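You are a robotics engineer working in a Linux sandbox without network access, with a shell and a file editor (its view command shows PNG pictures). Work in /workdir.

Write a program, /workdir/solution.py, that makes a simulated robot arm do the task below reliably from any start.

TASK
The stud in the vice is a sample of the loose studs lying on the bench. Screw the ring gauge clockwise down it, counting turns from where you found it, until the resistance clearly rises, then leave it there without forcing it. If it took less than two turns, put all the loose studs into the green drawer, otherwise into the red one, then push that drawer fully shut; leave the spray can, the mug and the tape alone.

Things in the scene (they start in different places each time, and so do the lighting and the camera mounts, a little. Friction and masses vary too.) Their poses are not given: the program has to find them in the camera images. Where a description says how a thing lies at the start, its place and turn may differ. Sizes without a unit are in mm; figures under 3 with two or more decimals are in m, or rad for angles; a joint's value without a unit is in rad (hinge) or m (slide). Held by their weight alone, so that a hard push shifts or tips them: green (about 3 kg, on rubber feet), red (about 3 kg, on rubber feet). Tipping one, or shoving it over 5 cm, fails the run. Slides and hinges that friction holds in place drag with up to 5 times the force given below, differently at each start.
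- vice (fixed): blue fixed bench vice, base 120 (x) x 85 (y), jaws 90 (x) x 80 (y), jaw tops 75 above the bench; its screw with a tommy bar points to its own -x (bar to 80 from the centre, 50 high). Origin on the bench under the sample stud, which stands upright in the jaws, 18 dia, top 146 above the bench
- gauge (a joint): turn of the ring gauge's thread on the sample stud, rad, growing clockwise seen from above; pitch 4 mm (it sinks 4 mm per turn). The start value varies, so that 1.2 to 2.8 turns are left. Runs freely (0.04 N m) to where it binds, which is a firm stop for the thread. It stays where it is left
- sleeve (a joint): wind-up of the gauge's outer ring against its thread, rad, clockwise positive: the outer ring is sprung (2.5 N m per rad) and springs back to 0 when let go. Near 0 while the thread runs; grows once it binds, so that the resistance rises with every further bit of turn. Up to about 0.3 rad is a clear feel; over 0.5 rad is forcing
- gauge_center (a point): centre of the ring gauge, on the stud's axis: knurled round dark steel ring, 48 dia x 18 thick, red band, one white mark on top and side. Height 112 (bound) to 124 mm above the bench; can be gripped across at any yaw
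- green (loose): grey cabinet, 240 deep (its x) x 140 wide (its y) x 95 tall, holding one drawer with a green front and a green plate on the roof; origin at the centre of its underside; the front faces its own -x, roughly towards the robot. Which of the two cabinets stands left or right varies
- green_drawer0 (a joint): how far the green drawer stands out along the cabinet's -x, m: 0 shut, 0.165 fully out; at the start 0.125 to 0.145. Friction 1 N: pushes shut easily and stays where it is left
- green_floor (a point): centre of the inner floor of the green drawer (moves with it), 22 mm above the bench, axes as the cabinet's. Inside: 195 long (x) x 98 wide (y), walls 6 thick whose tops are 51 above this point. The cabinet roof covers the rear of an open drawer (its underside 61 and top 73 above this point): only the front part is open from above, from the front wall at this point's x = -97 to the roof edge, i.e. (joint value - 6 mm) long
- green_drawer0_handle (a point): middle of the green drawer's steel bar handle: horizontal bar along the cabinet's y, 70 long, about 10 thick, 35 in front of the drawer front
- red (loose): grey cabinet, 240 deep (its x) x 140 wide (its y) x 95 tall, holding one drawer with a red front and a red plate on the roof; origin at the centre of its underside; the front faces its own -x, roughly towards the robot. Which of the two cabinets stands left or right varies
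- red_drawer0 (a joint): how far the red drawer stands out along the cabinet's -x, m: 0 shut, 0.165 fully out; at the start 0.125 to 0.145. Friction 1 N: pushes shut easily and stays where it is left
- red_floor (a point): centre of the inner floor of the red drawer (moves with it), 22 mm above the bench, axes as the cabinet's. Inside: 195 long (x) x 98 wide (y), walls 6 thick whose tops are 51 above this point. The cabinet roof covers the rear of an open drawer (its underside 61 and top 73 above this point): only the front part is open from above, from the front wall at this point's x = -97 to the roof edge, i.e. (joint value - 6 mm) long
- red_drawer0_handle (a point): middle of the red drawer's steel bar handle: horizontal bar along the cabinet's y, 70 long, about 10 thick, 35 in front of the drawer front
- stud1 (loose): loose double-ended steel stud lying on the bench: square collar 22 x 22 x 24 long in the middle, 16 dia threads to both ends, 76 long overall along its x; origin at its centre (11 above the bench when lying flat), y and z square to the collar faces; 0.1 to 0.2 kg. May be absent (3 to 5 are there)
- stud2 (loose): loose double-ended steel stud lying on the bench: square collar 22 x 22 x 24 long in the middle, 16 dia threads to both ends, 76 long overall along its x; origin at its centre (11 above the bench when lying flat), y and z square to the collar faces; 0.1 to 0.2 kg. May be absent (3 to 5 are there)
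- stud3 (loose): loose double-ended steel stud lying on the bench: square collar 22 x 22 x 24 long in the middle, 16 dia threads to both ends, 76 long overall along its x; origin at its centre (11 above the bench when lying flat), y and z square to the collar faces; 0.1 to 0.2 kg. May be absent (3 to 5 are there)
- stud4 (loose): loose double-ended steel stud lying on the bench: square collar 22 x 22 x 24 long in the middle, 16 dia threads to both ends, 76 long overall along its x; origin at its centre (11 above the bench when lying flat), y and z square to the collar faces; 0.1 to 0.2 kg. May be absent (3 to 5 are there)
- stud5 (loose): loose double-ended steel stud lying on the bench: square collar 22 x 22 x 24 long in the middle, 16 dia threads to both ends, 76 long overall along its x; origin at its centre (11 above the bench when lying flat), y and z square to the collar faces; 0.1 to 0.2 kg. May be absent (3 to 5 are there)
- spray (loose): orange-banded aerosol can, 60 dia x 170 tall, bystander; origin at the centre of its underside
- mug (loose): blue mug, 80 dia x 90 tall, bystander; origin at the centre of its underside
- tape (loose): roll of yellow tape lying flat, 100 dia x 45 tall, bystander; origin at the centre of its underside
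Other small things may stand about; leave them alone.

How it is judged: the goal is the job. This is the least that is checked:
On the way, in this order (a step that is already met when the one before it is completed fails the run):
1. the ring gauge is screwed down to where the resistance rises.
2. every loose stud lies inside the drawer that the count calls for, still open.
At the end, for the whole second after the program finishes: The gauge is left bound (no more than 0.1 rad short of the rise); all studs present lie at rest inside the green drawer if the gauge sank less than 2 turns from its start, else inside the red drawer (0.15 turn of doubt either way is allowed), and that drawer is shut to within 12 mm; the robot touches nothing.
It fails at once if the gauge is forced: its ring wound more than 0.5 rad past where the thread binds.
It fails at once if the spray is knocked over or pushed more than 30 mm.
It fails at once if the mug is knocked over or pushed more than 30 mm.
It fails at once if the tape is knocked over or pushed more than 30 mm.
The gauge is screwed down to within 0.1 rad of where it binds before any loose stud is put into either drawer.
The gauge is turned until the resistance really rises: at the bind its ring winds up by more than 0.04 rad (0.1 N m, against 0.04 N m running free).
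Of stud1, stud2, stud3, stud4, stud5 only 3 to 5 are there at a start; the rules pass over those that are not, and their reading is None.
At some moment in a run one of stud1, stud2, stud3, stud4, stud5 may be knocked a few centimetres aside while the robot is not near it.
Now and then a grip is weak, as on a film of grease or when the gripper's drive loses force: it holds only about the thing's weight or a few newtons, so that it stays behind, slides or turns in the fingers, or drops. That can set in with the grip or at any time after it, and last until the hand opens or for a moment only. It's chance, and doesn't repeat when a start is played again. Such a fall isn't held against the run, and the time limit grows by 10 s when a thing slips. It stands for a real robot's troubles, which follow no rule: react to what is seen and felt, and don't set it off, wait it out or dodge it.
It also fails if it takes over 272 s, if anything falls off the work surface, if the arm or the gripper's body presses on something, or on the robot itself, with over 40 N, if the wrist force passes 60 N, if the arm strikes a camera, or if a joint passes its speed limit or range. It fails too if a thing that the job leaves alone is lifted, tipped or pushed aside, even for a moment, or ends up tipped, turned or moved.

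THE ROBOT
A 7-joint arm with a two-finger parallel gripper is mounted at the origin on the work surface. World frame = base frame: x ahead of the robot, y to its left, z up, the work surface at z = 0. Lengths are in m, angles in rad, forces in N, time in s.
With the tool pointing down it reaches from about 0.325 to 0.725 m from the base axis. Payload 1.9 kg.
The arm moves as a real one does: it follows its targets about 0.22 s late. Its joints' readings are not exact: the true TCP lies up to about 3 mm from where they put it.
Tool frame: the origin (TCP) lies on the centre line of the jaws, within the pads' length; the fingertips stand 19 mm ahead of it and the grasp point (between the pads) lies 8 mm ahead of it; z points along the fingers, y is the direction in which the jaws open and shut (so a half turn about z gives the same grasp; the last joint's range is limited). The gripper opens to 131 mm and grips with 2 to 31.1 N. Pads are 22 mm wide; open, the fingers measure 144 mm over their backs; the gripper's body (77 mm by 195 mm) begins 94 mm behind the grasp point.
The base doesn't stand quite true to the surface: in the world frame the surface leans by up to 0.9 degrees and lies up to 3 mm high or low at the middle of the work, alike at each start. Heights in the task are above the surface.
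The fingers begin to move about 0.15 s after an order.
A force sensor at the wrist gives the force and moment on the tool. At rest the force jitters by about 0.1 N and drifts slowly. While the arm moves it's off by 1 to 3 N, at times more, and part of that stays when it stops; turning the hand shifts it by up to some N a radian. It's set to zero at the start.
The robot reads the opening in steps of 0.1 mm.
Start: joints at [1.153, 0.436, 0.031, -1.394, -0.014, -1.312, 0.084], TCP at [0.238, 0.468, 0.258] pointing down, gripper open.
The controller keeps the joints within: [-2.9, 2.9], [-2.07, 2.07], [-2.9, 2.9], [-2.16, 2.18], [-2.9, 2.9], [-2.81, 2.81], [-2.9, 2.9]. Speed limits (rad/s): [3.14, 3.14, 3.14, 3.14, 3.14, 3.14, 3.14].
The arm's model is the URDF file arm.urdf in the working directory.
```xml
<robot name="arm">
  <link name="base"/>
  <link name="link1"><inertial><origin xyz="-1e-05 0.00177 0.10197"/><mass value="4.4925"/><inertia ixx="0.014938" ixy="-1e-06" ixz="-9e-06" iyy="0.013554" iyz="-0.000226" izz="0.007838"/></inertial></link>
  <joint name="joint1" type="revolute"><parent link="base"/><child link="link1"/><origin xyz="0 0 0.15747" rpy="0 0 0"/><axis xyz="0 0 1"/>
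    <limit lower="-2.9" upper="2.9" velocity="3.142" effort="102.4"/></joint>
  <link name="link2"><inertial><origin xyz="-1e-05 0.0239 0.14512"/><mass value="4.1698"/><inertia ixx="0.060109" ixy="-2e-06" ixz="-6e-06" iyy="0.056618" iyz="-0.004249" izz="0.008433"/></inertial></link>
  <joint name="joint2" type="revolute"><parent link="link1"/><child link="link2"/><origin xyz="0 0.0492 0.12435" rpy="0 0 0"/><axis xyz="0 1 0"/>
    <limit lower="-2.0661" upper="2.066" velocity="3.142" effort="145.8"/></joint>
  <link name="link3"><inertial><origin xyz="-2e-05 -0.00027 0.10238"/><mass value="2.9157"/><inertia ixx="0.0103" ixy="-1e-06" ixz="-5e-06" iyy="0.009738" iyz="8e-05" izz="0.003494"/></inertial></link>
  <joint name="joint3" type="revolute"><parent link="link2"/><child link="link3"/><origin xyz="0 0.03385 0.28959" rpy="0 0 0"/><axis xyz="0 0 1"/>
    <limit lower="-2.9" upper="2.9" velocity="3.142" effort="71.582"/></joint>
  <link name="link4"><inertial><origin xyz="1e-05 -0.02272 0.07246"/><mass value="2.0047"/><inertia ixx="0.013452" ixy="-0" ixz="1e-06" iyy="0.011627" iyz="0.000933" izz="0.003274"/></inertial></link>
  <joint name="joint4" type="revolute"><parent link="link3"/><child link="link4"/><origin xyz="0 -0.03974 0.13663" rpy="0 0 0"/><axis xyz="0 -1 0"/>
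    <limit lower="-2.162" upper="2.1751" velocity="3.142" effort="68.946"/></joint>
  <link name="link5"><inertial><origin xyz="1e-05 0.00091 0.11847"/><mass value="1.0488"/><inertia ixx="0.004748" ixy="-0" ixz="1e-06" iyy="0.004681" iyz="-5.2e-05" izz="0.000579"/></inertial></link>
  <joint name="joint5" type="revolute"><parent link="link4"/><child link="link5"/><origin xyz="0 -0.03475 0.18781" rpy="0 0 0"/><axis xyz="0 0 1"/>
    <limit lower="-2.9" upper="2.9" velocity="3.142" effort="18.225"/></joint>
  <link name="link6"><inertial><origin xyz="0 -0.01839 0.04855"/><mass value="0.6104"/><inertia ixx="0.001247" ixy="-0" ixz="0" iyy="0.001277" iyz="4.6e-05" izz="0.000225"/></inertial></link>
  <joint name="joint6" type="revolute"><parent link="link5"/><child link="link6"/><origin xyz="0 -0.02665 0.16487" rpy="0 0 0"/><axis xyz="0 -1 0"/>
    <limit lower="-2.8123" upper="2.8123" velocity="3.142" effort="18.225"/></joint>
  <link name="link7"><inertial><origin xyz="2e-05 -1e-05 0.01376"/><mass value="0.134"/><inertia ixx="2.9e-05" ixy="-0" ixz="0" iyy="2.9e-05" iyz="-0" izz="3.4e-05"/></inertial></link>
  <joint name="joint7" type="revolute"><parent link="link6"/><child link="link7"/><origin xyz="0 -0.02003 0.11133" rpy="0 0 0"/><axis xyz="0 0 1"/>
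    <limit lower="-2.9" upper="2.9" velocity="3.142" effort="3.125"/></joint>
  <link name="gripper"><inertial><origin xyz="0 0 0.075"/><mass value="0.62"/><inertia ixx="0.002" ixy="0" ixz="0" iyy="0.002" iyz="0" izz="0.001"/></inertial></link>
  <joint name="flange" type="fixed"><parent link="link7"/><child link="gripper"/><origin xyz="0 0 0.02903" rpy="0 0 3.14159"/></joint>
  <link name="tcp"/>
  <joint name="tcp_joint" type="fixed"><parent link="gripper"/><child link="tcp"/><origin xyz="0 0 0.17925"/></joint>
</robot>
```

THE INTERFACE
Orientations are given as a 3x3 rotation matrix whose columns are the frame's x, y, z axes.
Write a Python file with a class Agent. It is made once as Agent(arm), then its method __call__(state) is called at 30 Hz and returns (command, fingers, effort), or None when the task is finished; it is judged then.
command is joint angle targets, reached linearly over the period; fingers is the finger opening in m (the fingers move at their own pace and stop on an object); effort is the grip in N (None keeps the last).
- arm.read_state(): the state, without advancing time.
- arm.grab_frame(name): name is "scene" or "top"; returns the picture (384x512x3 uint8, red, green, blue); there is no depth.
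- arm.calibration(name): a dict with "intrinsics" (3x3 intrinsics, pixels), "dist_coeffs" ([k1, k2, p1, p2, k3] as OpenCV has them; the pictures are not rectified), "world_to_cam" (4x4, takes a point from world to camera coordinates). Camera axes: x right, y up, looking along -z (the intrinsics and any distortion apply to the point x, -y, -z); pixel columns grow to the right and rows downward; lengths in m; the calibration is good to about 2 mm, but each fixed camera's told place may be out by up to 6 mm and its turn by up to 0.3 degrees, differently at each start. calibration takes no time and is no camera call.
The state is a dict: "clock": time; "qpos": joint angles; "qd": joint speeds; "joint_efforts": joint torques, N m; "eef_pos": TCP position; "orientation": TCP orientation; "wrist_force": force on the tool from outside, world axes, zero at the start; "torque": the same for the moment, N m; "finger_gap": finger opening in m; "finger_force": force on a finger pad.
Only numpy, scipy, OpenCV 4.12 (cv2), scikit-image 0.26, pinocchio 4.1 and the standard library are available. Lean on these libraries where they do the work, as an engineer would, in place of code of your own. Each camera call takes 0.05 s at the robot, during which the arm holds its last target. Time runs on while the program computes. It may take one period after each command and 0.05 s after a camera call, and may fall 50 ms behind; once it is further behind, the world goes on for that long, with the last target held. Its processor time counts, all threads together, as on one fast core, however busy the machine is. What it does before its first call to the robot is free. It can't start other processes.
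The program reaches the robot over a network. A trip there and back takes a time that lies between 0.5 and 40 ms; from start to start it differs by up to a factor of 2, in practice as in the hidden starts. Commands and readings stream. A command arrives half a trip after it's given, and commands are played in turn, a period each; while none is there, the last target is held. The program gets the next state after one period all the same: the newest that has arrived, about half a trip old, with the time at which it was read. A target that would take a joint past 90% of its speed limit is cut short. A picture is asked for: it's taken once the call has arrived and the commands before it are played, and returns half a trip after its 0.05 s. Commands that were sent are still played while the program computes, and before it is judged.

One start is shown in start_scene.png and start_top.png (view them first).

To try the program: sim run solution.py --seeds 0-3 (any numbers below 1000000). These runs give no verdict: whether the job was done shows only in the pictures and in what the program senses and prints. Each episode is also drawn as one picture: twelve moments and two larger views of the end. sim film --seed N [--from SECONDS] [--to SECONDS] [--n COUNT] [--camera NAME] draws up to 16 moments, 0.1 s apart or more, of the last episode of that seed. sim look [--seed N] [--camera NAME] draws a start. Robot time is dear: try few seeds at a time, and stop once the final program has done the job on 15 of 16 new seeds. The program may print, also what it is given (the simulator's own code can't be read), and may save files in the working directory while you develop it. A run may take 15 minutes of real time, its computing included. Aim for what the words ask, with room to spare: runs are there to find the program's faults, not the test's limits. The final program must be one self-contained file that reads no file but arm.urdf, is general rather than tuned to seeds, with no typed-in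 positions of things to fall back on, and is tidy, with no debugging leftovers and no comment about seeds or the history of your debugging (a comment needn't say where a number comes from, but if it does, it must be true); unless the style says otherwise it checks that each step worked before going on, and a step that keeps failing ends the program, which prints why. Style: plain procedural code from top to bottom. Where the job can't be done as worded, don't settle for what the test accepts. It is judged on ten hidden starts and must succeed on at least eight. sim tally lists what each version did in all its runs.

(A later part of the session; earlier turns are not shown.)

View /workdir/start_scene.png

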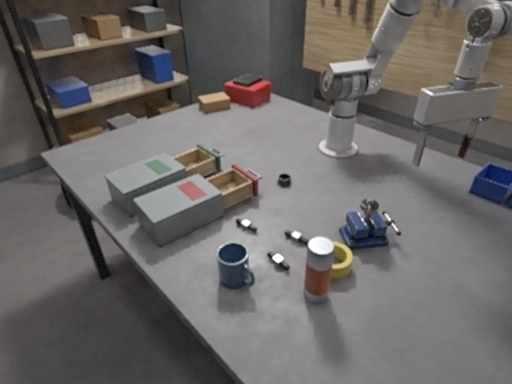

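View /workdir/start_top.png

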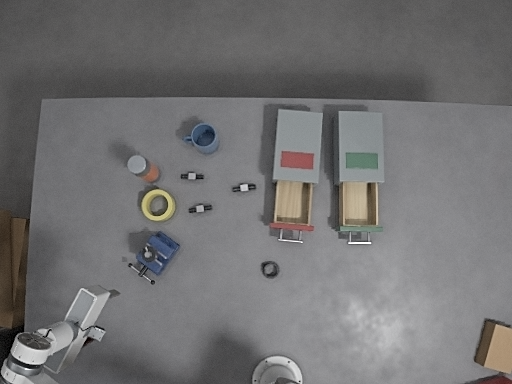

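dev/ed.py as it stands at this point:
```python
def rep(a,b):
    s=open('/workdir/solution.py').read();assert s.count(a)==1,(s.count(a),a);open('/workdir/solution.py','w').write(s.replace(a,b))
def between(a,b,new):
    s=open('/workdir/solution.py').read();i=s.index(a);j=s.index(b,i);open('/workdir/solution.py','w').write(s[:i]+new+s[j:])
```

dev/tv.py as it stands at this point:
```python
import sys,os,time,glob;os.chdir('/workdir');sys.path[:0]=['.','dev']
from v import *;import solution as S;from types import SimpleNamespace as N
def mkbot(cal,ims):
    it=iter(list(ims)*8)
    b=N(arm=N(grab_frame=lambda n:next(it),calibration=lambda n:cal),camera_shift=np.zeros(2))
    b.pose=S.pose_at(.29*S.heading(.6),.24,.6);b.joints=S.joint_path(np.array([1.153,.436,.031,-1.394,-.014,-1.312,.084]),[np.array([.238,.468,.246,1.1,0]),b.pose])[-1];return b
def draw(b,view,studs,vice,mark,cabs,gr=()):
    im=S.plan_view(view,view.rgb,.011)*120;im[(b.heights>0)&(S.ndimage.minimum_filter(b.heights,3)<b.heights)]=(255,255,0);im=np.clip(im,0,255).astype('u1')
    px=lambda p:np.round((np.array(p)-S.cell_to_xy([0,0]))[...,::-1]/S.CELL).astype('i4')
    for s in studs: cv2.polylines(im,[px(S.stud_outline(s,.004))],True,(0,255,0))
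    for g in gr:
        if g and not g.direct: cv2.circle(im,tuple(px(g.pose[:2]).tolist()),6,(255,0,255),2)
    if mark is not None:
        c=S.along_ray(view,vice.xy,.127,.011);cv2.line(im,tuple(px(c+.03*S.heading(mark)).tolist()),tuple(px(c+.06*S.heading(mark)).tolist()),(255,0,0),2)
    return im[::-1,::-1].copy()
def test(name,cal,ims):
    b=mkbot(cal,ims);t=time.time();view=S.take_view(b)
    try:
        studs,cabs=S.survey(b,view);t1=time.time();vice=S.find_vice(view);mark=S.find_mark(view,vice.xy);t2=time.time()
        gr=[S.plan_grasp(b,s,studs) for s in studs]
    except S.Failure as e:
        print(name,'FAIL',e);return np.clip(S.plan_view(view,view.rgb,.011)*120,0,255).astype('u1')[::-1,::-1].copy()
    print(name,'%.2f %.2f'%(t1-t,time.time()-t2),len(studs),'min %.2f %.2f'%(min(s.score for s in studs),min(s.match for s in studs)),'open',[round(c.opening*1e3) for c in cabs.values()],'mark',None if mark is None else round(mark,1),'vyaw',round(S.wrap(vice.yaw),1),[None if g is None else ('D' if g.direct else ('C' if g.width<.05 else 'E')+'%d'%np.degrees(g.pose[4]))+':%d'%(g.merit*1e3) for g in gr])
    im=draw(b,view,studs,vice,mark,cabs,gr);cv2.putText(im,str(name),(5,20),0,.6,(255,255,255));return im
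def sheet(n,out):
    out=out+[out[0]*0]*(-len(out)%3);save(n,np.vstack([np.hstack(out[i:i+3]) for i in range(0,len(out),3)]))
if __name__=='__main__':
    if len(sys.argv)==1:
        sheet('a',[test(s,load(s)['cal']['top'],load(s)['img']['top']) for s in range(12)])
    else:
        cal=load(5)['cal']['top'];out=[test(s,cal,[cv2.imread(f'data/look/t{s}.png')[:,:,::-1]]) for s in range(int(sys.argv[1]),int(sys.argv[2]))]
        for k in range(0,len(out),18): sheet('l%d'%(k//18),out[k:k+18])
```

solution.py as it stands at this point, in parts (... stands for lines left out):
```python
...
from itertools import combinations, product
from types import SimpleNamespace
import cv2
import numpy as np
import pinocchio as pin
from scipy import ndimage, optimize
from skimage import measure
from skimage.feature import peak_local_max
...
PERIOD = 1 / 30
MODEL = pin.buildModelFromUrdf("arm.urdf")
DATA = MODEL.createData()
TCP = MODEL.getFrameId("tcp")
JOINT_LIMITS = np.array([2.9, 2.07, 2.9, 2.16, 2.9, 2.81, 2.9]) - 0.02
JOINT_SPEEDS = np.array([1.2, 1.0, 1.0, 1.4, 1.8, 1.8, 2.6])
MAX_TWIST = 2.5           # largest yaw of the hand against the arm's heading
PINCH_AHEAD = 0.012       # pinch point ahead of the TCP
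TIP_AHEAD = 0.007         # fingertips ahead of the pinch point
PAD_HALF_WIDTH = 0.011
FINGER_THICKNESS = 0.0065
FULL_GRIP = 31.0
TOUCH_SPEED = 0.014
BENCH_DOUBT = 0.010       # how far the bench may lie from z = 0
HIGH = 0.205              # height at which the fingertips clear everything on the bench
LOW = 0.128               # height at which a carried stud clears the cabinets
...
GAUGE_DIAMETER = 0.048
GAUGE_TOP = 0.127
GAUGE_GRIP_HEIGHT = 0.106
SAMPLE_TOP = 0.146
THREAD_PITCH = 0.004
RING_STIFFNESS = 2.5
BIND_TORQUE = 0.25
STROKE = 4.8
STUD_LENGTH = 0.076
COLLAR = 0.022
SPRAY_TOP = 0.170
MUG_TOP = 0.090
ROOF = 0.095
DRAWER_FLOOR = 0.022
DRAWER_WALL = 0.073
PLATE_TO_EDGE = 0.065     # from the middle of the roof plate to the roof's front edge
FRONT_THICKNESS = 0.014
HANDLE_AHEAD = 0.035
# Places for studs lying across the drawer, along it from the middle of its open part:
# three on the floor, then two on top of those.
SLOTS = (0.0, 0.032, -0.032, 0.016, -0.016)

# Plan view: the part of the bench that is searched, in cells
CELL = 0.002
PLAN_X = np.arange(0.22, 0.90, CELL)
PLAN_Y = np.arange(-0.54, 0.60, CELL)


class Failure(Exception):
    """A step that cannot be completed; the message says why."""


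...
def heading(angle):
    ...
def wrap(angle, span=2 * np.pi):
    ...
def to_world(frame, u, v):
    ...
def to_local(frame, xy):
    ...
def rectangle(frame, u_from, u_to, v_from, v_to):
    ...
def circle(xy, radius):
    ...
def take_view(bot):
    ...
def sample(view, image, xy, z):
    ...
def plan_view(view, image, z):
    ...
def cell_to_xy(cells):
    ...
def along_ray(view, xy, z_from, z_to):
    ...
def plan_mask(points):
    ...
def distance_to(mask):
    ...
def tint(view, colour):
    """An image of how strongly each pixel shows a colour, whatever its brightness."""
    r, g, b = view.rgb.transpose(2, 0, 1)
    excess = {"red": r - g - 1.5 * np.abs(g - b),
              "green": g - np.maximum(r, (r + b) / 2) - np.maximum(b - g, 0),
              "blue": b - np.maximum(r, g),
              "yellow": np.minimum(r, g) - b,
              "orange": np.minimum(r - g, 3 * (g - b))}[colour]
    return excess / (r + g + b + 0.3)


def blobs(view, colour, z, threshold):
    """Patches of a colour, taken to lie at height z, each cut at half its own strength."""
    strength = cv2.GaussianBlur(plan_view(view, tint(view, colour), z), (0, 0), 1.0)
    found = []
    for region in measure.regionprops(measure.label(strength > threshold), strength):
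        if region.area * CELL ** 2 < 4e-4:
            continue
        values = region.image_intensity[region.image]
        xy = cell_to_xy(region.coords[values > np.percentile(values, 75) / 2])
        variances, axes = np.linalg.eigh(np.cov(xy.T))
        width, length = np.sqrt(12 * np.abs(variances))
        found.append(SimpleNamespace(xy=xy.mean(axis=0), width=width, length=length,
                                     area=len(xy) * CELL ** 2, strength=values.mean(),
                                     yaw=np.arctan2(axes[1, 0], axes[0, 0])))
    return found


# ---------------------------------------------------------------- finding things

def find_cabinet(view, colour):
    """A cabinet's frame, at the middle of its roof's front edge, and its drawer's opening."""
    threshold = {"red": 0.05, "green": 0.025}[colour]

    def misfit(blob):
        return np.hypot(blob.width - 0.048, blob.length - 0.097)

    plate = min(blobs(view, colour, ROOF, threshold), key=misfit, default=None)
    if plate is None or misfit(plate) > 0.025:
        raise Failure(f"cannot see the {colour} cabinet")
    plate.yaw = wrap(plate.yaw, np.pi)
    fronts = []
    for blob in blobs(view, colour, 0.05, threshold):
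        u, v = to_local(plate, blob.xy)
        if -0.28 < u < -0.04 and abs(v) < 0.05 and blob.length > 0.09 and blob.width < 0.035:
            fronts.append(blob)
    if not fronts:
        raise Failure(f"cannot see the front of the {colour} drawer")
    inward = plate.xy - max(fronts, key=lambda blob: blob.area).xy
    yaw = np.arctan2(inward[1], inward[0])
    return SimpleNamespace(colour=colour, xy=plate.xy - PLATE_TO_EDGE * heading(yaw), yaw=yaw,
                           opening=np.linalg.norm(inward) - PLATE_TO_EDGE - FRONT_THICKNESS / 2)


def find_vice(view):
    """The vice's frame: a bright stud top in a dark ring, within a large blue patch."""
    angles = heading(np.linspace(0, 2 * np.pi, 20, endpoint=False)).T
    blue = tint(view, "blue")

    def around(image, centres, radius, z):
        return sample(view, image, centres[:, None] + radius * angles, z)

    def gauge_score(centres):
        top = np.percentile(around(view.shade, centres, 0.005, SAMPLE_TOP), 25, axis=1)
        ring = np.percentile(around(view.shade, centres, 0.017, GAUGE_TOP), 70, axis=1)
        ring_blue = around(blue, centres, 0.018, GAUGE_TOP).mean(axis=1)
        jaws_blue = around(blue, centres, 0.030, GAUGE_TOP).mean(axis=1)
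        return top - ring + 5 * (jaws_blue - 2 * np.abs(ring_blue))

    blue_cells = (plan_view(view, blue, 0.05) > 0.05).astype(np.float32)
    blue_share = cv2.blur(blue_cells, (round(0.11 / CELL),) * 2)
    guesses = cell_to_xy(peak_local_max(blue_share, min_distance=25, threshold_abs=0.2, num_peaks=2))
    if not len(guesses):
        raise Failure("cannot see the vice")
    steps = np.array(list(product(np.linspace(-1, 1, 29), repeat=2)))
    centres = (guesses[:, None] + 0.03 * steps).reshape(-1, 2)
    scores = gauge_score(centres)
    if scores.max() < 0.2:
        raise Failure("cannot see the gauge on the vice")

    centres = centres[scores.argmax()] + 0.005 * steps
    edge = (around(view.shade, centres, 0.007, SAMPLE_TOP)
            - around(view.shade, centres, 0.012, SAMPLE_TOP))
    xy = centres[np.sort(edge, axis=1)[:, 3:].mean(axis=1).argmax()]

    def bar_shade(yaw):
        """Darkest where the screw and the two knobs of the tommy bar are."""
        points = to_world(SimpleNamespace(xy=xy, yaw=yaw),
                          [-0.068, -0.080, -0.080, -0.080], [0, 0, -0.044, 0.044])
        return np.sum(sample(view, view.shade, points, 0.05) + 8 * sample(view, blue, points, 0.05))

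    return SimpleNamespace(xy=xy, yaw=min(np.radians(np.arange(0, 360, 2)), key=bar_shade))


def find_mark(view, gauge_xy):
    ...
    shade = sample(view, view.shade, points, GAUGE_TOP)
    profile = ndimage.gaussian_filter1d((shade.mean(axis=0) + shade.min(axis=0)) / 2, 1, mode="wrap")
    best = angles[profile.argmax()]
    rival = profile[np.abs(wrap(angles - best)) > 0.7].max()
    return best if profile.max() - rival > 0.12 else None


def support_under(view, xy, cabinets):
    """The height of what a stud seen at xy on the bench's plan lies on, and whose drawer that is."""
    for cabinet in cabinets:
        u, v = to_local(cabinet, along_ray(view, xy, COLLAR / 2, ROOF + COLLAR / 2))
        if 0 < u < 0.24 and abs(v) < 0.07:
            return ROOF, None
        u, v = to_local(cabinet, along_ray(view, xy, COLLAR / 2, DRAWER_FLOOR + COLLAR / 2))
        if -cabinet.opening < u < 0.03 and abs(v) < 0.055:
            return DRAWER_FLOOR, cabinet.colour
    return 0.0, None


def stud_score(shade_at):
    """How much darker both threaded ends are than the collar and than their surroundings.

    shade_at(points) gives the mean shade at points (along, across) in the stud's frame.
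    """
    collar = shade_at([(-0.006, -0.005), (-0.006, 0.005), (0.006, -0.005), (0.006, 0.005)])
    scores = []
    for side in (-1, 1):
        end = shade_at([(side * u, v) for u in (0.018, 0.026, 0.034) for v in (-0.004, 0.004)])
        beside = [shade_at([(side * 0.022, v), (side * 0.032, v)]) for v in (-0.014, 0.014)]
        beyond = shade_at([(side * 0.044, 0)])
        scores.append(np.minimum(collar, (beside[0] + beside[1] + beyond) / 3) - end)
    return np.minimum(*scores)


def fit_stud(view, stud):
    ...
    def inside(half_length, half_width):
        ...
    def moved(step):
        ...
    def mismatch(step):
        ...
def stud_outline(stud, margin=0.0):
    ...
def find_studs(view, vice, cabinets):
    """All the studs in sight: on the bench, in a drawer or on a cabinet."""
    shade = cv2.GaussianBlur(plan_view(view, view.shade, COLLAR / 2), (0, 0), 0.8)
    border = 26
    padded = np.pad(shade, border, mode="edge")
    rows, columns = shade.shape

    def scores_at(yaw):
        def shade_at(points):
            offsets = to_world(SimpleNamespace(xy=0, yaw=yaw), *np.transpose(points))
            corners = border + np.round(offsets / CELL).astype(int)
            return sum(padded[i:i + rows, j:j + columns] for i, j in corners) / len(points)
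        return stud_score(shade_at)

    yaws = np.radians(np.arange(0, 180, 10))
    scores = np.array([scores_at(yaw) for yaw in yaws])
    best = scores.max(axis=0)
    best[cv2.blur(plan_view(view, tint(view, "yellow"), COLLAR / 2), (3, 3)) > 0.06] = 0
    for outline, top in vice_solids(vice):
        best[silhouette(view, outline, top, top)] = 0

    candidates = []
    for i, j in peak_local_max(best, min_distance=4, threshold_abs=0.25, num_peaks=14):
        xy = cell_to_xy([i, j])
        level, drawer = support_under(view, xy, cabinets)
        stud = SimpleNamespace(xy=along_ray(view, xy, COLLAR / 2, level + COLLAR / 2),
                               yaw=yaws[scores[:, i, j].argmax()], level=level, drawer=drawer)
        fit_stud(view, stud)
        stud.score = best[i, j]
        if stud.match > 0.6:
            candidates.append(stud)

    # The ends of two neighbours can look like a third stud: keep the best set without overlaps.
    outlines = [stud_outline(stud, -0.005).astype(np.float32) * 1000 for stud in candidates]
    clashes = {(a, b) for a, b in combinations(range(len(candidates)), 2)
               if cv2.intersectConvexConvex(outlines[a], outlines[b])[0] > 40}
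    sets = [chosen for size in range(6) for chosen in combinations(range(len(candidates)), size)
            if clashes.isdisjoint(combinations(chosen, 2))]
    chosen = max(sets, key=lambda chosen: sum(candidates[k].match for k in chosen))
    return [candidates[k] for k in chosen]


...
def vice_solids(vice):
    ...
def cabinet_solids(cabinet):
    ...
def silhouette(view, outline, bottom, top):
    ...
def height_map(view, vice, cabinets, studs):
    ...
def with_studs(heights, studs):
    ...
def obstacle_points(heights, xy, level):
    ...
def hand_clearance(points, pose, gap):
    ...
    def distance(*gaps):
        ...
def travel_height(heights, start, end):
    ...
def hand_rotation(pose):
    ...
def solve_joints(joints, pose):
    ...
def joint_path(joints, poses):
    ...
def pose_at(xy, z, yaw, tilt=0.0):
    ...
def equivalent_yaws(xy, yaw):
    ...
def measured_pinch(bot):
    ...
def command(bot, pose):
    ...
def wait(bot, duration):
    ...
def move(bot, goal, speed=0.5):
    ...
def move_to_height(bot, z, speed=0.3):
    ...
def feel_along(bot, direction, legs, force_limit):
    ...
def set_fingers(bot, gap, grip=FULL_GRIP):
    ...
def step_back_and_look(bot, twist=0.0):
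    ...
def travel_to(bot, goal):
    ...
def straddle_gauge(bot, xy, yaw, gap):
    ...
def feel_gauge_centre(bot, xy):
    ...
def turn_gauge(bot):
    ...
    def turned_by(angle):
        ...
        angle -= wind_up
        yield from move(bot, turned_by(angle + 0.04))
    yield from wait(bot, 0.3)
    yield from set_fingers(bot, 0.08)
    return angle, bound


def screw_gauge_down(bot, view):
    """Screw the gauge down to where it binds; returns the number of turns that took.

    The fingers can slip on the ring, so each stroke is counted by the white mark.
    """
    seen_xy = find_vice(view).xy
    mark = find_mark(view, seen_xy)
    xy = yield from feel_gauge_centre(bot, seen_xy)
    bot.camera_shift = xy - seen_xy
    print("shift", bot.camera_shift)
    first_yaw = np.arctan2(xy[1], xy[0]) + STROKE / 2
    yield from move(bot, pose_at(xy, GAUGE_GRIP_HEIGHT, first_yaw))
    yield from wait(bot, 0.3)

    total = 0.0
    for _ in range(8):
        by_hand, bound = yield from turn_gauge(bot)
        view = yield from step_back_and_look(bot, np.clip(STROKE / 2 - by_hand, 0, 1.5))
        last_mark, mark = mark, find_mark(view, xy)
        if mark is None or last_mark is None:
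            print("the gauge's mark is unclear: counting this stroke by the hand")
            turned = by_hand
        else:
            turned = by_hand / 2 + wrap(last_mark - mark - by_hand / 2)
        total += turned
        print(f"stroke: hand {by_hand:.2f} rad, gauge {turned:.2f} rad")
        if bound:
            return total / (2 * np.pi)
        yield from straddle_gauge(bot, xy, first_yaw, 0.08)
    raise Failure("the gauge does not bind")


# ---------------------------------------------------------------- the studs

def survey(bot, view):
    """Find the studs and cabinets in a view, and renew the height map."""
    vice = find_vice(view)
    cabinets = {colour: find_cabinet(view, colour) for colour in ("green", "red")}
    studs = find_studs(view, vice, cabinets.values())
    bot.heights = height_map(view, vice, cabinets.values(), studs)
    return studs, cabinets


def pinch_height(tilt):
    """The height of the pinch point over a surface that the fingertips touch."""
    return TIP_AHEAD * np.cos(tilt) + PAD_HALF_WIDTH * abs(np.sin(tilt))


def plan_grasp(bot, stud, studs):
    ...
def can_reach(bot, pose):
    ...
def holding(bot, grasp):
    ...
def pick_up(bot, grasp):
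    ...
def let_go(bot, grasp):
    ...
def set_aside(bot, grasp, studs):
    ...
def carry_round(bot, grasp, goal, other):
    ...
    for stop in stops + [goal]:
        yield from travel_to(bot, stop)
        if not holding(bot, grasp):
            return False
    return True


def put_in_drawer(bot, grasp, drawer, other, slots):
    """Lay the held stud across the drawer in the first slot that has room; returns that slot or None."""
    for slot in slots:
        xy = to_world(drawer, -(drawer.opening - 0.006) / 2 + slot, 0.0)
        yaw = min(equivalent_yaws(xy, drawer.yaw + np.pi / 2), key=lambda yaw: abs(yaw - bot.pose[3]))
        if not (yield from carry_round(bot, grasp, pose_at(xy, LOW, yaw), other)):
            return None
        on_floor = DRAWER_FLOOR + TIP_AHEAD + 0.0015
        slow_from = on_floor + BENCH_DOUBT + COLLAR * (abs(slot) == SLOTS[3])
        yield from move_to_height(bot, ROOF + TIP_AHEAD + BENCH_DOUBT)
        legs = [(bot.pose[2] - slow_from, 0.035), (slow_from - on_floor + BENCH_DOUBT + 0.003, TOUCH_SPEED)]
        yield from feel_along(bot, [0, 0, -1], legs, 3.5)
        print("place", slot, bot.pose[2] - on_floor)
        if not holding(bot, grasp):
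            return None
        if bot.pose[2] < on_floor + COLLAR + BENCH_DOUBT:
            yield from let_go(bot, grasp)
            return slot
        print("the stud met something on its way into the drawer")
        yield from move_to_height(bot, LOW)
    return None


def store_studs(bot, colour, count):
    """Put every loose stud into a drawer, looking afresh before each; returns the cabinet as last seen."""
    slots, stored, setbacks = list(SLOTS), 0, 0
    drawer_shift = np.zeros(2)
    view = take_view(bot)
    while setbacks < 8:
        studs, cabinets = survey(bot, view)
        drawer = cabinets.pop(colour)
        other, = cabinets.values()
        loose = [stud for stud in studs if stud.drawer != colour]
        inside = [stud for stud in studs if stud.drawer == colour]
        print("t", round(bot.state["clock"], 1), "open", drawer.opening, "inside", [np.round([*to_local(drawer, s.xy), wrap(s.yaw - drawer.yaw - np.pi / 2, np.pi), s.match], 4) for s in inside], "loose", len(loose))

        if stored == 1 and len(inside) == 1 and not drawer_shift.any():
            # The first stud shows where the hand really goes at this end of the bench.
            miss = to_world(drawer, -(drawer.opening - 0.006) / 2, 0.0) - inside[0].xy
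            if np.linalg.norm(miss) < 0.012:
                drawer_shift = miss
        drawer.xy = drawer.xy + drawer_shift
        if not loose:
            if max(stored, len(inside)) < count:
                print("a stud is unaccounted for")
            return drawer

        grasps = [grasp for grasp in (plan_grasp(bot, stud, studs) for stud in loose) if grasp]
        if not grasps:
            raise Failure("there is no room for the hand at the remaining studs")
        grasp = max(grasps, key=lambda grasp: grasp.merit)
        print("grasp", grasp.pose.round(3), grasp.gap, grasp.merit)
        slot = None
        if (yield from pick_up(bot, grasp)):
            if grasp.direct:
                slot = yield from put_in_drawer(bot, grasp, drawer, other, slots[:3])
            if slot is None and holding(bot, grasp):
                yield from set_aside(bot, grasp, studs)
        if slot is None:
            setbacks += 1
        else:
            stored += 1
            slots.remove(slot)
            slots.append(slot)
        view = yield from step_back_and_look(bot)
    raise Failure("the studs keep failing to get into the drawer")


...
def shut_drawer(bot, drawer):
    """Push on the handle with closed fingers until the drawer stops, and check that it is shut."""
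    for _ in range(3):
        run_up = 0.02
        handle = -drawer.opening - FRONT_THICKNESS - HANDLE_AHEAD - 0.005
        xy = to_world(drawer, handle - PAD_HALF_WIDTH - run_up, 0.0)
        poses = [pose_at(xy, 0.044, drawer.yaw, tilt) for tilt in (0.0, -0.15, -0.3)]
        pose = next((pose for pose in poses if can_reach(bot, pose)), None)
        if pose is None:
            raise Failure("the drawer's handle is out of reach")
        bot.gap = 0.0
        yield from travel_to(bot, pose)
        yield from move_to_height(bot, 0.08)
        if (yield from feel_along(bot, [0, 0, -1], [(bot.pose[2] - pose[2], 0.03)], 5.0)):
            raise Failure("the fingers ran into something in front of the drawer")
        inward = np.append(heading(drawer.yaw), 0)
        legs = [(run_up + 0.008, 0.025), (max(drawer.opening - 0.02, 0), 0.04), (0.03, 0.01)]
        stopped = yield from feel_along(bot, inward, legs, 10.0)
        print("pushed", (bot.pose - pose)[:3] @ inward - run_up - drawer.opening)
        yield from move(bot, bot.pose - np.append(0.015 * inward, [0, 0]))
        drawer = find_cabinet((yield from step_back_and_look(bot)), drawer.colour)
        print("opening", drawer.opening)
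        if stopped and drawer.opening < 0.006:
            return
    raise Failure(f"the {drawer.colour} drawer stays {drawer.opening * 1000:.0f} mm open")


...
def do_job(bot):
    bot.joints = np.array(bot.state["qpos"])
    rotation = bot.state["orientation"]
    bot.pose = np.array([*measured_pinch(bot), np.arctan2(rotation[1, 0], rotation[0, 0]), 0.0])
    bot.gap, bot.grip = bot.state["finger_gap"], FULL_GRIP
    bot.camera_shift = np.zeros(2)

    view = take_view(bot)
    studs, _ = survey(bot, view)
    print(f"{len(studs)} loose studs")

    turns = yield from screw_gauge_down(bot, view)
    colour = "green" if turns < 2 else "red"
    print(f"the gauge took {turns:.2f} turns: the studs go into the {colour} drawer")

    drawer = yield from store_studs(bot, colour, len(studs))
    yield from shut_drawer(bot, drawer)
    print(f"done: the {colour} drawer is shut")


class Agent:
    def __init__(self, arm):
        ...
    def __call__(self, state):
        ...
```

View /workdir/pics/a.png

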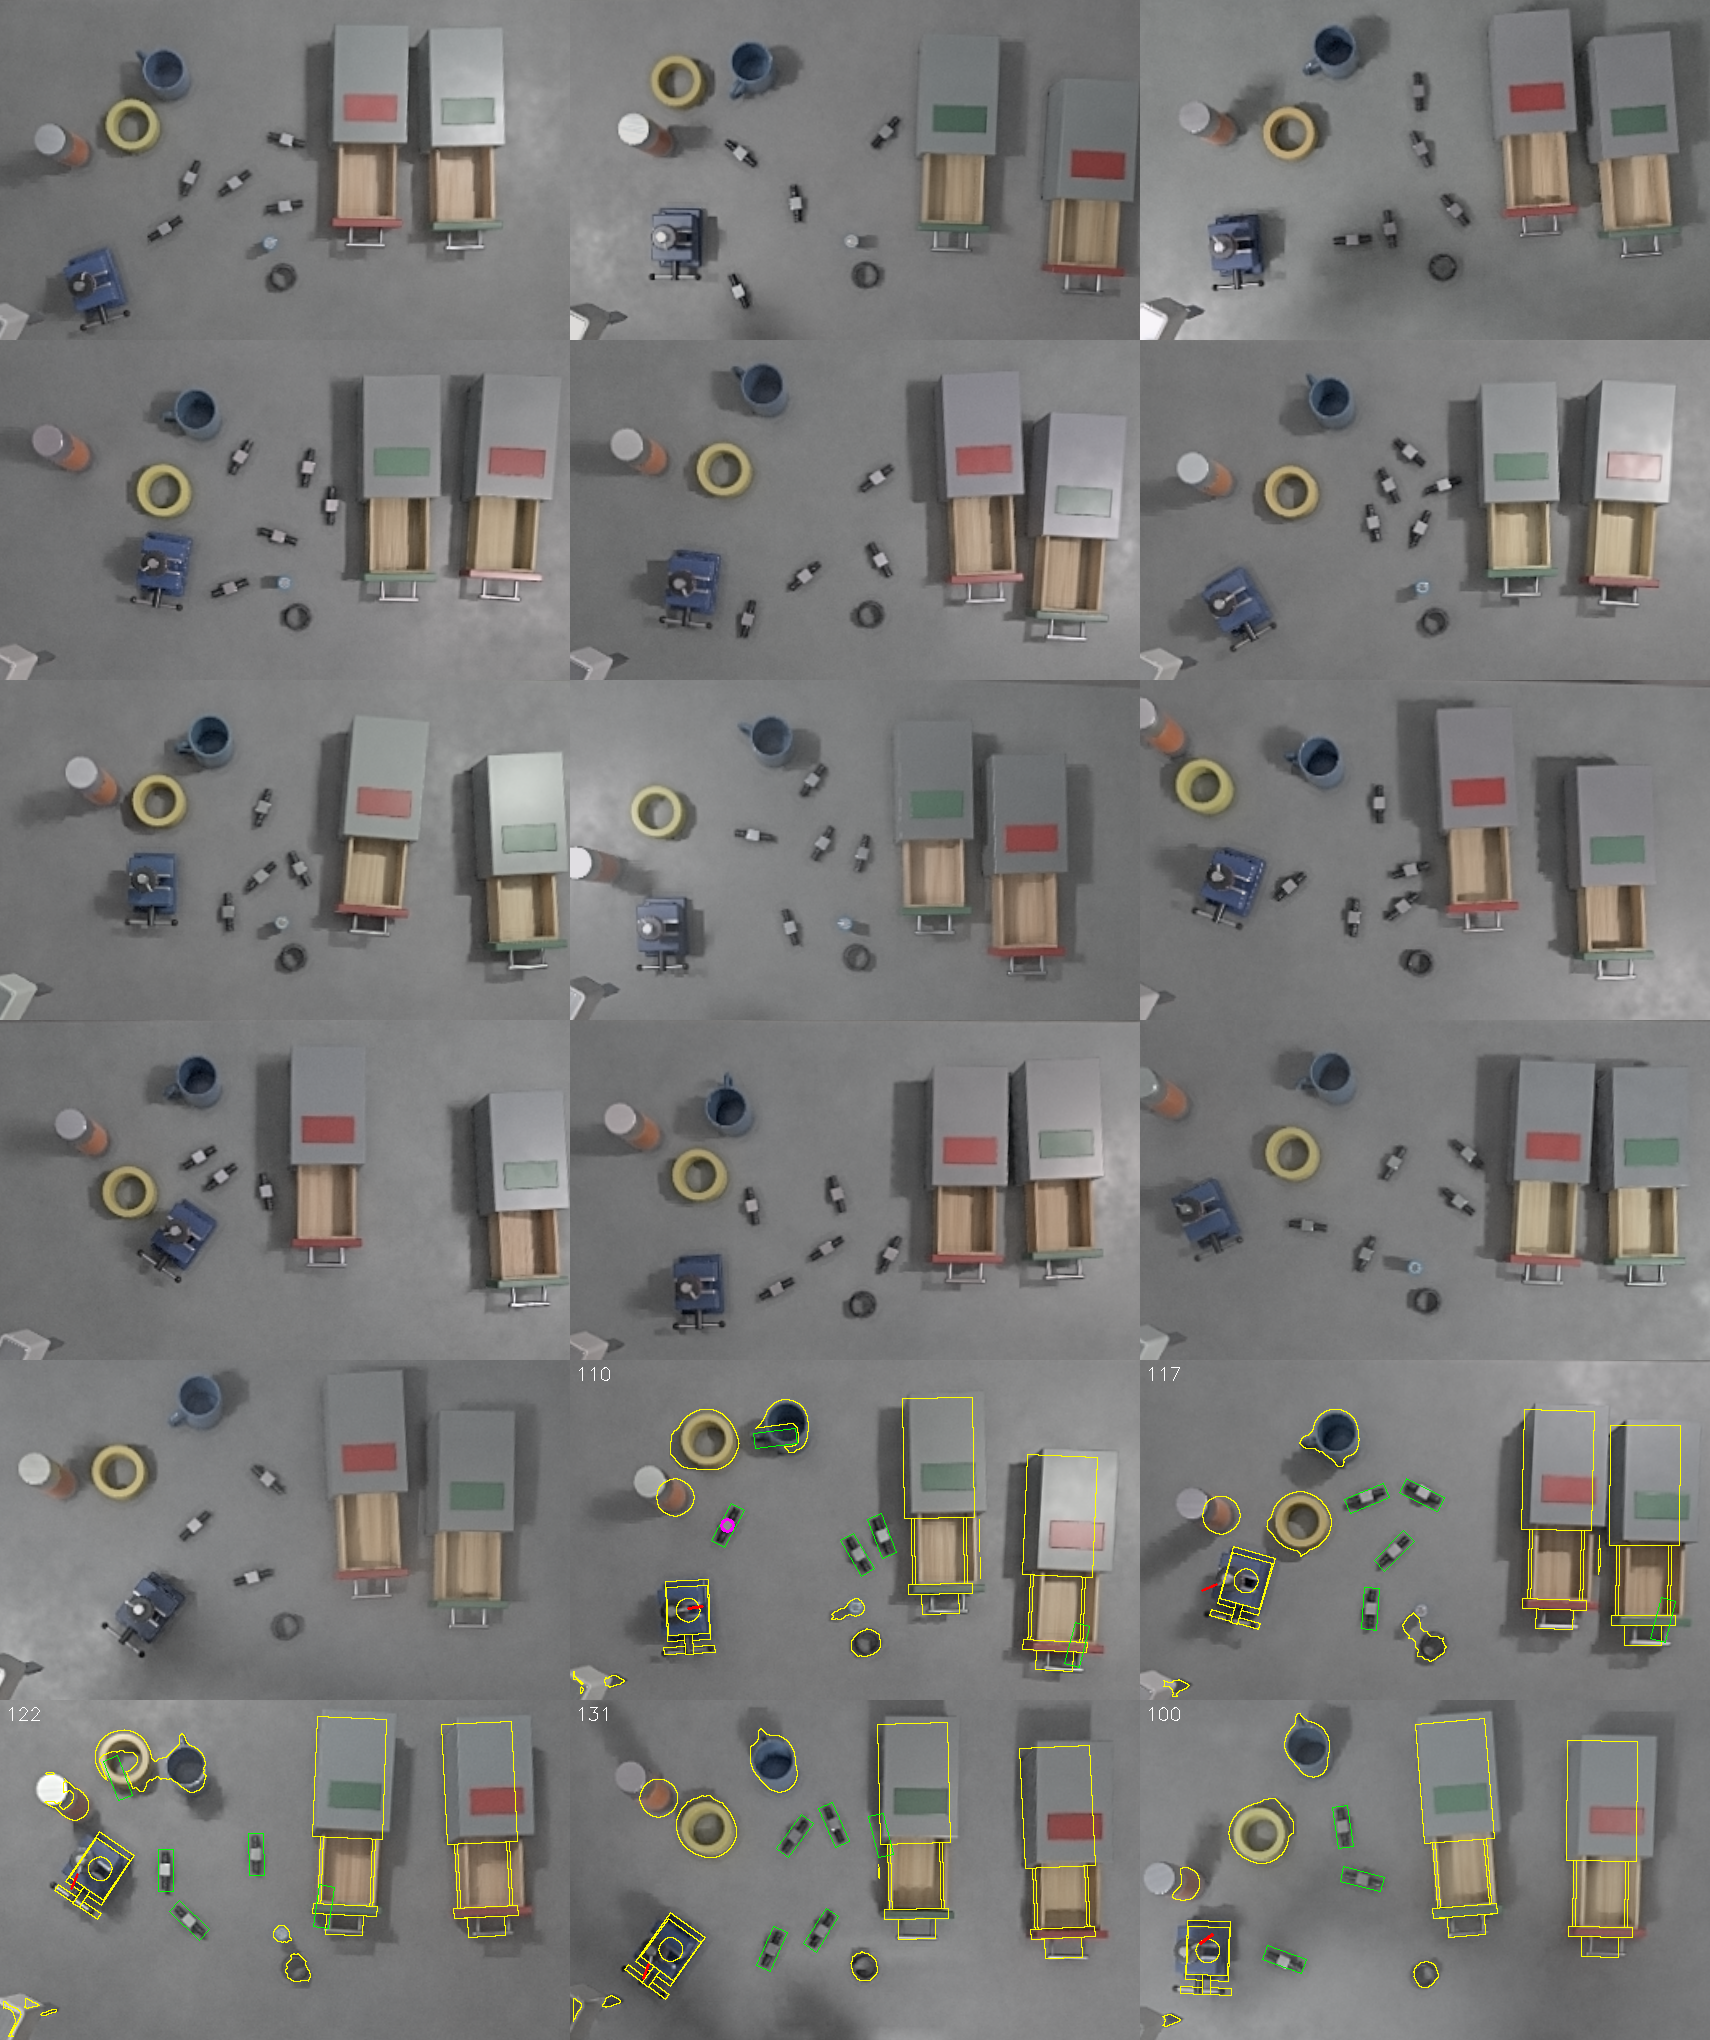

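```bash
cd /workdir/dev; python3 - <<'E'
from ed import *
rep("np.arange(-0.54, 0.60, CELL)","np.arange(-0.60, 0.64, CELL)")
between('''    excess = {''','def blobs','''    excess = {"blue": b - np.maximum(r, g),
              "yellow": np.minimum(r, g) - b,
              "orange": np.minimum(r - g, 3 * (g - b)),
              "any": np.maximum(np.maximum(r, g), b) - np.minimum(np.minimum(r, g), b)}[colour]
    return excess / (r + g + b + 0.3)


''')
between('def blobs','def find_vice','''def blobs(view, colour, z, threshold):
    """The patches of a colour, taken to lie at height z."""
    strength = cv2.GaussianBlur(plan_view(view, tint(view, colour), z), (0, 0), 1.0)
    return [SimpleNamespace(points=cell_to_xy(region.coords), xy=cell_to_xy(region.centroid),
                            area=region.area * CELL ** 2, strength=region.intensity_mean)
            for region in measure.regionprops(measure.label(strength > threshold), strength)
            if region.area * CELL ** 2 > 5e-4]


# ---------------------------------------------------------------- finding things

def wood_span(wood, steps, level):
    """Where a profile of wood tint first and last rises above a level."""
    above = steps[wood > level]
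    return (above[0], above[-1]) if len(above) else (0.0, 0.0)


def fit_cabinet(view, patch):
    """A cabinet's frame, at the middle of its roof's front edge, from its open drawer's bare wood.

    The wood is matte, whereas glare can wash out the roof and its plate.
    """
    wood = tint(view, "yellow")
    turn = cv2.minAreaRect(patch.points.astype(np.float32) * 1000)[2]
    cabinet = SimpleNamespace(xy=patch.xy, yaw=wrap(np.radians(turn), np.pi / 2),
                              wood_level=patch.strength / 2)
    steps = np.arange(-0.085, 0.085, 0.0005)
    for _ in range(2):
        middles = []
        for station in (-0.035, 0.035):
            points = to_world(cabinet, *np.meshgrid(station + np.linspace(-0.015, 0.015, 7), steps))
            across = sample(view, wood, points, 0.045).mean(axis=1)
            middles.append(np.mean(wood_span(across, steps, cabinet.wood_level)))
        cabinet.xy = to_world(cabinet, 0.0, np.mean(middles))
        cabinet.yaw += (middles[1] - middles[0]) / 0.07
    points = to_world(cabinet, *np.meshgrid(1.2 * steps, np.linspace(-0.04, 0.04, 17)))
    front, edge = wood_span(sample(view, wood, points, 0.085).mean(axis=0), 1.2 * steps, cabinet.wood_level)
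    cabinet.xy, cabinet.opening = to_world(cabinet, edge, 0.0), edge - front
    return cabinet


def find_cabinets(view):
    """Both cabinets by colour, while their drawers are open and empty."""
    patches = sorted(blobs(view, "yellow", 0.045, 0.03), key=lambda patch: -patch.area)[:2]
    if len(patches) < 2 or patches[1].area < 0.011:
        raise Failure("cannot see two open drawers")
    red_less_green = view.rgb[..., 0] - view.rgb[..., 1]

    def redness(cabinet):
        across = np.linspace(-0.035, 0.035, 9)
        plate = to_world(cabinet, PLATE_TO_EDGE, across)
        front = to_world(cabinet, -cabinet.opening - FRONT_THICKNESS / 2, across)
        return sample(view, red_less_green, np.vstack([plate, front]), 0.09).mean()

    green, red = sorted((fit_cabinet(view, patch) for patch in patches), key=redness)
    if redness(red) - redness(green) < 0.08:
        raise Failure("cannot tell the green drawer from the red one")
    green.colour, red.colour = "green", "red"
    return green, red


def drawer_opening(view, cabinet):
    """How far a drawer stands out now: the length of wood that shows."""
    steps = np.arange(-0.18, 0.015, 0.0005)
    points = to_world(cabinet, *np.meshgrid(steps, np.linspace(-0.055, 0.055, 23)))
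    wood = np.percentile(sample(view, tint(view, "yellow"), points, 0.085), 70, axis=0)
    return -wood_span(wood, steps, cabinet.wood_level)[0]


''')
rep("blue, 0.05) > 0.05)","blue, 0.05) > 0.03)")
between("def support_under","def stud_score",'''def stud_at(view, cell, yaw, cabinets):
    """A stud seen in a cell of the plan, with the level it lies on; None where none can lie."""
    xy = cell_to_xy(cell)
    for cabinet in cabinets:
        places = [(ROOF, None, 0.005, 0.235, 0.065),
                  (DRAWER_FLOOR, cabinet.colour, 0.012 - cabinet.opening, 0.01, 0.043)]
        for level, drawer, u_from, u_to, half_width in places:
            centre = along_ray(view, xy, COLLAR / 2, level + COLLAR / 2)
            u, v = to_local(cabinet, centre)
            if u_from < u < u_to and abs(v) < half_width:
                return SimpleNamespace(xy=centre, yaw=yaw, level=level, drawer=drawer)
        if any(silhouette(view, outline, 0.0, top)[tuple(cell)] for outline, top in cabinet_solids(cabinet)):
            return None
    steel = to_world(SimpleNamespace(xy=xy, yaw=yaw), np.linspace(-0.025, 0.025, 9), 0.0)
    if sample(view, tint(view, "any"), steel, COLLAR / 2).mean() > 0.03:
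        return None
    return SimpleNamespace(xy=xy, yaw=yaw, level=0.0, drawer=None)


''')
between("    for i, j in peak_local_max(best","    # The ends of two",'''    for i, j in peak_local_max(best, min_distance=4, threshold_abs=0.2, num_peaks=30):
        stud = stud_at(view, (i, j), yaws[scores[:, i, j].argmax()], cabinets)
        if stud:
            fit_stud(view, stud)
            stud.score = best[i, j]
            if stud.match > 0.6:
                candidates.append(stud)

''')
between('''    bands = [''','''    if bands''','''    bands = [blob for blob in blobs(view, "orange", 0.075, 0.04)
             if all(abs(to_local(cabinet, blob.xy)[1]) > 0.09 for cabinet in cabinets)]
''')
between("def survey","def pinch_height",'''def survey(bot, view, vice, cabinets):
    """Find the studs in a view, and renew the drawers' openings and the height map."""
    for cabinet in cabinets:
        cabinet.opening = drawer_opening(view, cabinet)
    studs = find_studs(view, vice, cabinets)
    bot.heights = height_map(view, vice, cabinets, studs)
    return studs


''')
rep('''def screw_gauge_down(bot, view):''','''def screw_gauge_down(bot, view, seen_xy):''')
rep('''    seen_xy = find_vice(view).xy
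''','')
rep('''    view = take_view(bot)
    while setbacks < 8:
        studs, cabinets = survey(bot, view)
        drawer = cabinets.pop(colour)
        other, = cabinets.values()
''','''    view = take_view(bot)
    vice, cabinets = find_vice(view), find_cabinets(view)
    drawer, other = sorted(cabinets, key=lambda cabinet: cabinet.colour != colour)
    while setbacks < 8:
        studs = survey(bot, view, vice, cabinets)
''')
rep('''        drawer.xy = drawer.xy + drawer_shift
''','')
rep("def put_in_drawer(bot, grasp, drawer, other, slots):","def put_in_drawer(bot, grasp, drawer, other, slots, shift):")
rep("/ 2 + slot, 0.0)","/ 2 + slot, 0.0) + shift")
rep("other, slots[:3])","other, slots[:3], drawer_shift)")
rep('''        drawer = find_cabinet((yield from step_back_and_look(bot)), drawer.colour)
''','''        drawer.opening = drawer_opening((yield from step_back_and_look(bot)), drawer)
''')
rep('''    studs, _ = survey(bot, view)
''','''    vice = find_vice(view)
    studs = survey(bot, view, vice, find_cabinets(view))
''')
rep("screw_gauge_down(bot, view)\n","screw_gauge_down(bot, view, vice.xy)\n")
E
python3 - <<'E'
s=open('tv.py').read()
s=s.replace("studs,cabs=S.survey(b,view);t1=time.time();vice=S.find_vice(view);","vice=S.find_vice(view);cabs=S.find_cabinets(view);o0=[(c.xy+.065*S.heading(c.yaw)).round(3).tolist()+[round(float(np.degrees(c.yaw)),1),round(c.opening*1e3)] for c in cabs];studs=S.survey(b,view,vice,cabs);t1=time.time();").replace("cabs.values()]","cabs],o0 if len(sys.argv)==1 else ''")
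open('tv.py','w').write(s)
E
python3 tv.py; python3 tv.py 100 172 | grep -E "FAIL|None| min 0.[12]| 0\.6. open"
cat > t4.py <<'E'
from tv import *
cal=load(5)['cal']['top'];out=[]
for s in list(range(12))+list(range(100,172)):
    b=mkbot(load(s)['cal']['top'],load(s)['img']['top']) if s<12 else mkbot(cal,[cv2.imread(f'data/look/t{s}.png')[:,:,::-1]])
    view=S.take_view(b)
    try: v=S.find_vice(view)
    except S.Failure: print(s,'fail');continue
    g=np.arange(.036,-.036,-.0005);P=v.xy+np.stack(np.meshgrid(g,g,indexing='ij'),-1)
    im=np.clip(np.dstack([S.sample(view,view.rgb[...,k],P,.127) for k in range(3)])*120,0,255).astype('u1');m=S.find_mark(view,v.xy)
    cv2.circle(im,(72,72),48,(255,255,0),1)
    if m is not None: cv2.circle(im,tuple((72-62*S.heading(m)[::-1]).astype(int).tolist()),4,(255,0,0),-1)
    cv2.putText(im,str(s),(2,12),0,.45,(0,255,0));out.append(im)
out+=[out[0]*0]*(-len(out)%12);save('b',np.vstack([np.hstack(out[i:i+12]) for i in range(0,len(out),12)]))
E
python3 t4.py
```

View /workdir/pics/b.png

```text
0 0.30 0.03 4 min 0.55 0.73 open [141, 129] [[0.645, -0.316, 1.7, 141], [0.682, -0.09, -4.6, 130]] mark None vyaw -0.5 ['D:17', 'D:14', 'D:18', 'D:18']
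1 0.26 0.04 5 min 0.38 0.72 open [130, 135] [[0.606, -0.305, -0.8, 130], [0.666, -0.096, 0.0, 134]] mark 3.6 vyaw 0.5 ['D:17', 'D:17', 'D:18', 'D:17', 'D:17']
2 0.36 0.04 4 min 0.60 0.72 open [136, 141] [[0.558, -0.377, -1.7, 136], [0.639, -0.212, -2.7, 141]] mark 3.5 vyaw -0.8 ['D:18', 'D:17', 'D:17', 'D:17']
3 0.34 0.05 5 min 0.65 0.78 open [141, 147] [[0.576, -0.391, -2.7, 141], [0.653, -0.179, 0.8, 148]] mark 5.2 vyaw -0.1 ['D:14', 'D:17', 'E0:12', 'D:14', 'D:18']
4 0.31 0.05 5 min 0.65 0.78 open [145, 133] [[0.621, -0.304, -4.4, 144], [0.676, -0.106, -1.2, 133]] mark 2.3 vyaw -0.9 ['D:17', 'D:17', 'D:17', 'D:17', 'D:18']
5 0.32 0.04 4 min 0.63 0.79 open [143, 145] [[0.673, -0.078, -4.6, 143], [0.639, -0.325, -2.7, 145]] mark 1.3 vyaw -0.0 ['D:18', 'D:18', 'D:17', 'D:17']
6 0.30 0.04 4 min 0.45 0.84 open [141, 138] [[0.644, -0.188, 0.4, 140], [0.625, -0.379, 4.1, 139]] mark 1.6 vyaw 0.4 ['D:18', 'D:18', 'D:18', 'D:18']
7 0.41 0.05 5 min 0.64 0.77 open [137, 139] [[0.623, -0.384, 2.7, 137], [0.642, -0.184, -1.6, 139]] mark 0.0 vyaw -0.5 ['D:17', 'D:18', 'D:17', 'D:17', 'E0:11']
8 0.30 0.03 3 min 0.72 0.85 open [141, 132] [[0.662, -0.13, -1.4, 141], [0.609, -0.336, -1.5, 133]] mark 3.0 vyaw 0.1 ['D:17', 'D:14', 'D:14']
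9 0.35 0.04 4 min 0.59 0.78 open [145, 143] [[0.646, -0.162, 3.8, 145], [0.579, -0.351, -1.9, 143]] mark 3.1 vyaw 0.5 ['D:17', 'D:18', 'D:17', 'D:18']
10 0.28 0.03 3 min 0.58 0.87 open [142, 145] [[0.604, -0.399, 3.1, 142], [0.651, -0.167, -1.6, 146]] mark 2.9 vyaw -0.6 ['D:18', 'D:17', 'D:17']
11 0.31 0.03 3 min 0.63 0.80 open [128, 140] [[0.658, -0.092, -5.0, 128], [0.687, -0.273, -1.2, 140]] mark 1.6 vyaw -0.6 ['D:17', 'D:18', 'D:17']
100 0.32 0.03 3 min 0.26 0.76 open [138, 136]  mark 5.4 vyaw -0.0 ['D:17', 'D:18', 'D:18']
106 0.38 0.05 5 min 0.25 0.62 open [132, 128]  mark None vyaw 0.0 ['D:14', 'D:18', 'D:18', 'D:18', 'D:14']
109 0.33 0.04 4 min 0.32 0.64 open [141, 139]  mark 2.8 vyaw 0.2 ['D:18', 'D:17', 'D:17', 'D:17']
114 0.39 0.05 5 min 0.53 0.69 open [133, 148]  mark 3.5 vyaw 0.4 ['D:18', 'D:18', 'D:18', 'D:18', 'D:14']
116 0.31 0.04 4 min 0.49 0.82 open [127, 133]  mark None vyaw 0.9 ['D:17', 'D:18', 'D:17', 'D:18']
121 0.28 0.04 5 min 0.42 0.66 open [142, 140]  mark 1.3 vyaw 0.5 ['D:14', 'D:18', 'D:17', 'D:18', 'D:18']
124 0.40 0.05 5 min 0.57 0.68 open [142, 138]  mark 2.1 vyaw -0.2 ['D:18', 'D:17', 'D:14', 'D:17', 'D:12']
126 0.30 0.05 5 min 0.53 0.69 open [127, 132]  mark 0.4 vyaw 0.3 ['D:18', 'D:18', 'D:18', 'D:18', 'D:18']
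133 0.34 0.05 5 min 0.43 0.72 open [130, 136]  mark None vyaw -0.1 ['D:17', 'D:18', 'D:18', 'D:18', 'D:18']
135 0.29 0.06 4 min 0.23 0.71 open [130, 133]  mark 2.4 vyaw 0.3 ['D:18', 'D:14', 'D:17', 'E14:10']
161 0.37 0.05 5 min 0.50 0.69 open [130, 134]  mark 5.5 vyaw 0.0 ['D:18', 'D:17', 'D:18', 'D:18', 'D:18']
162 0.31 0.03 3 min 0.57 0.67 open [128, 136]  mark 1.3 vyaw 0.1 ['D:17', 'D:18', 'D:17']
```

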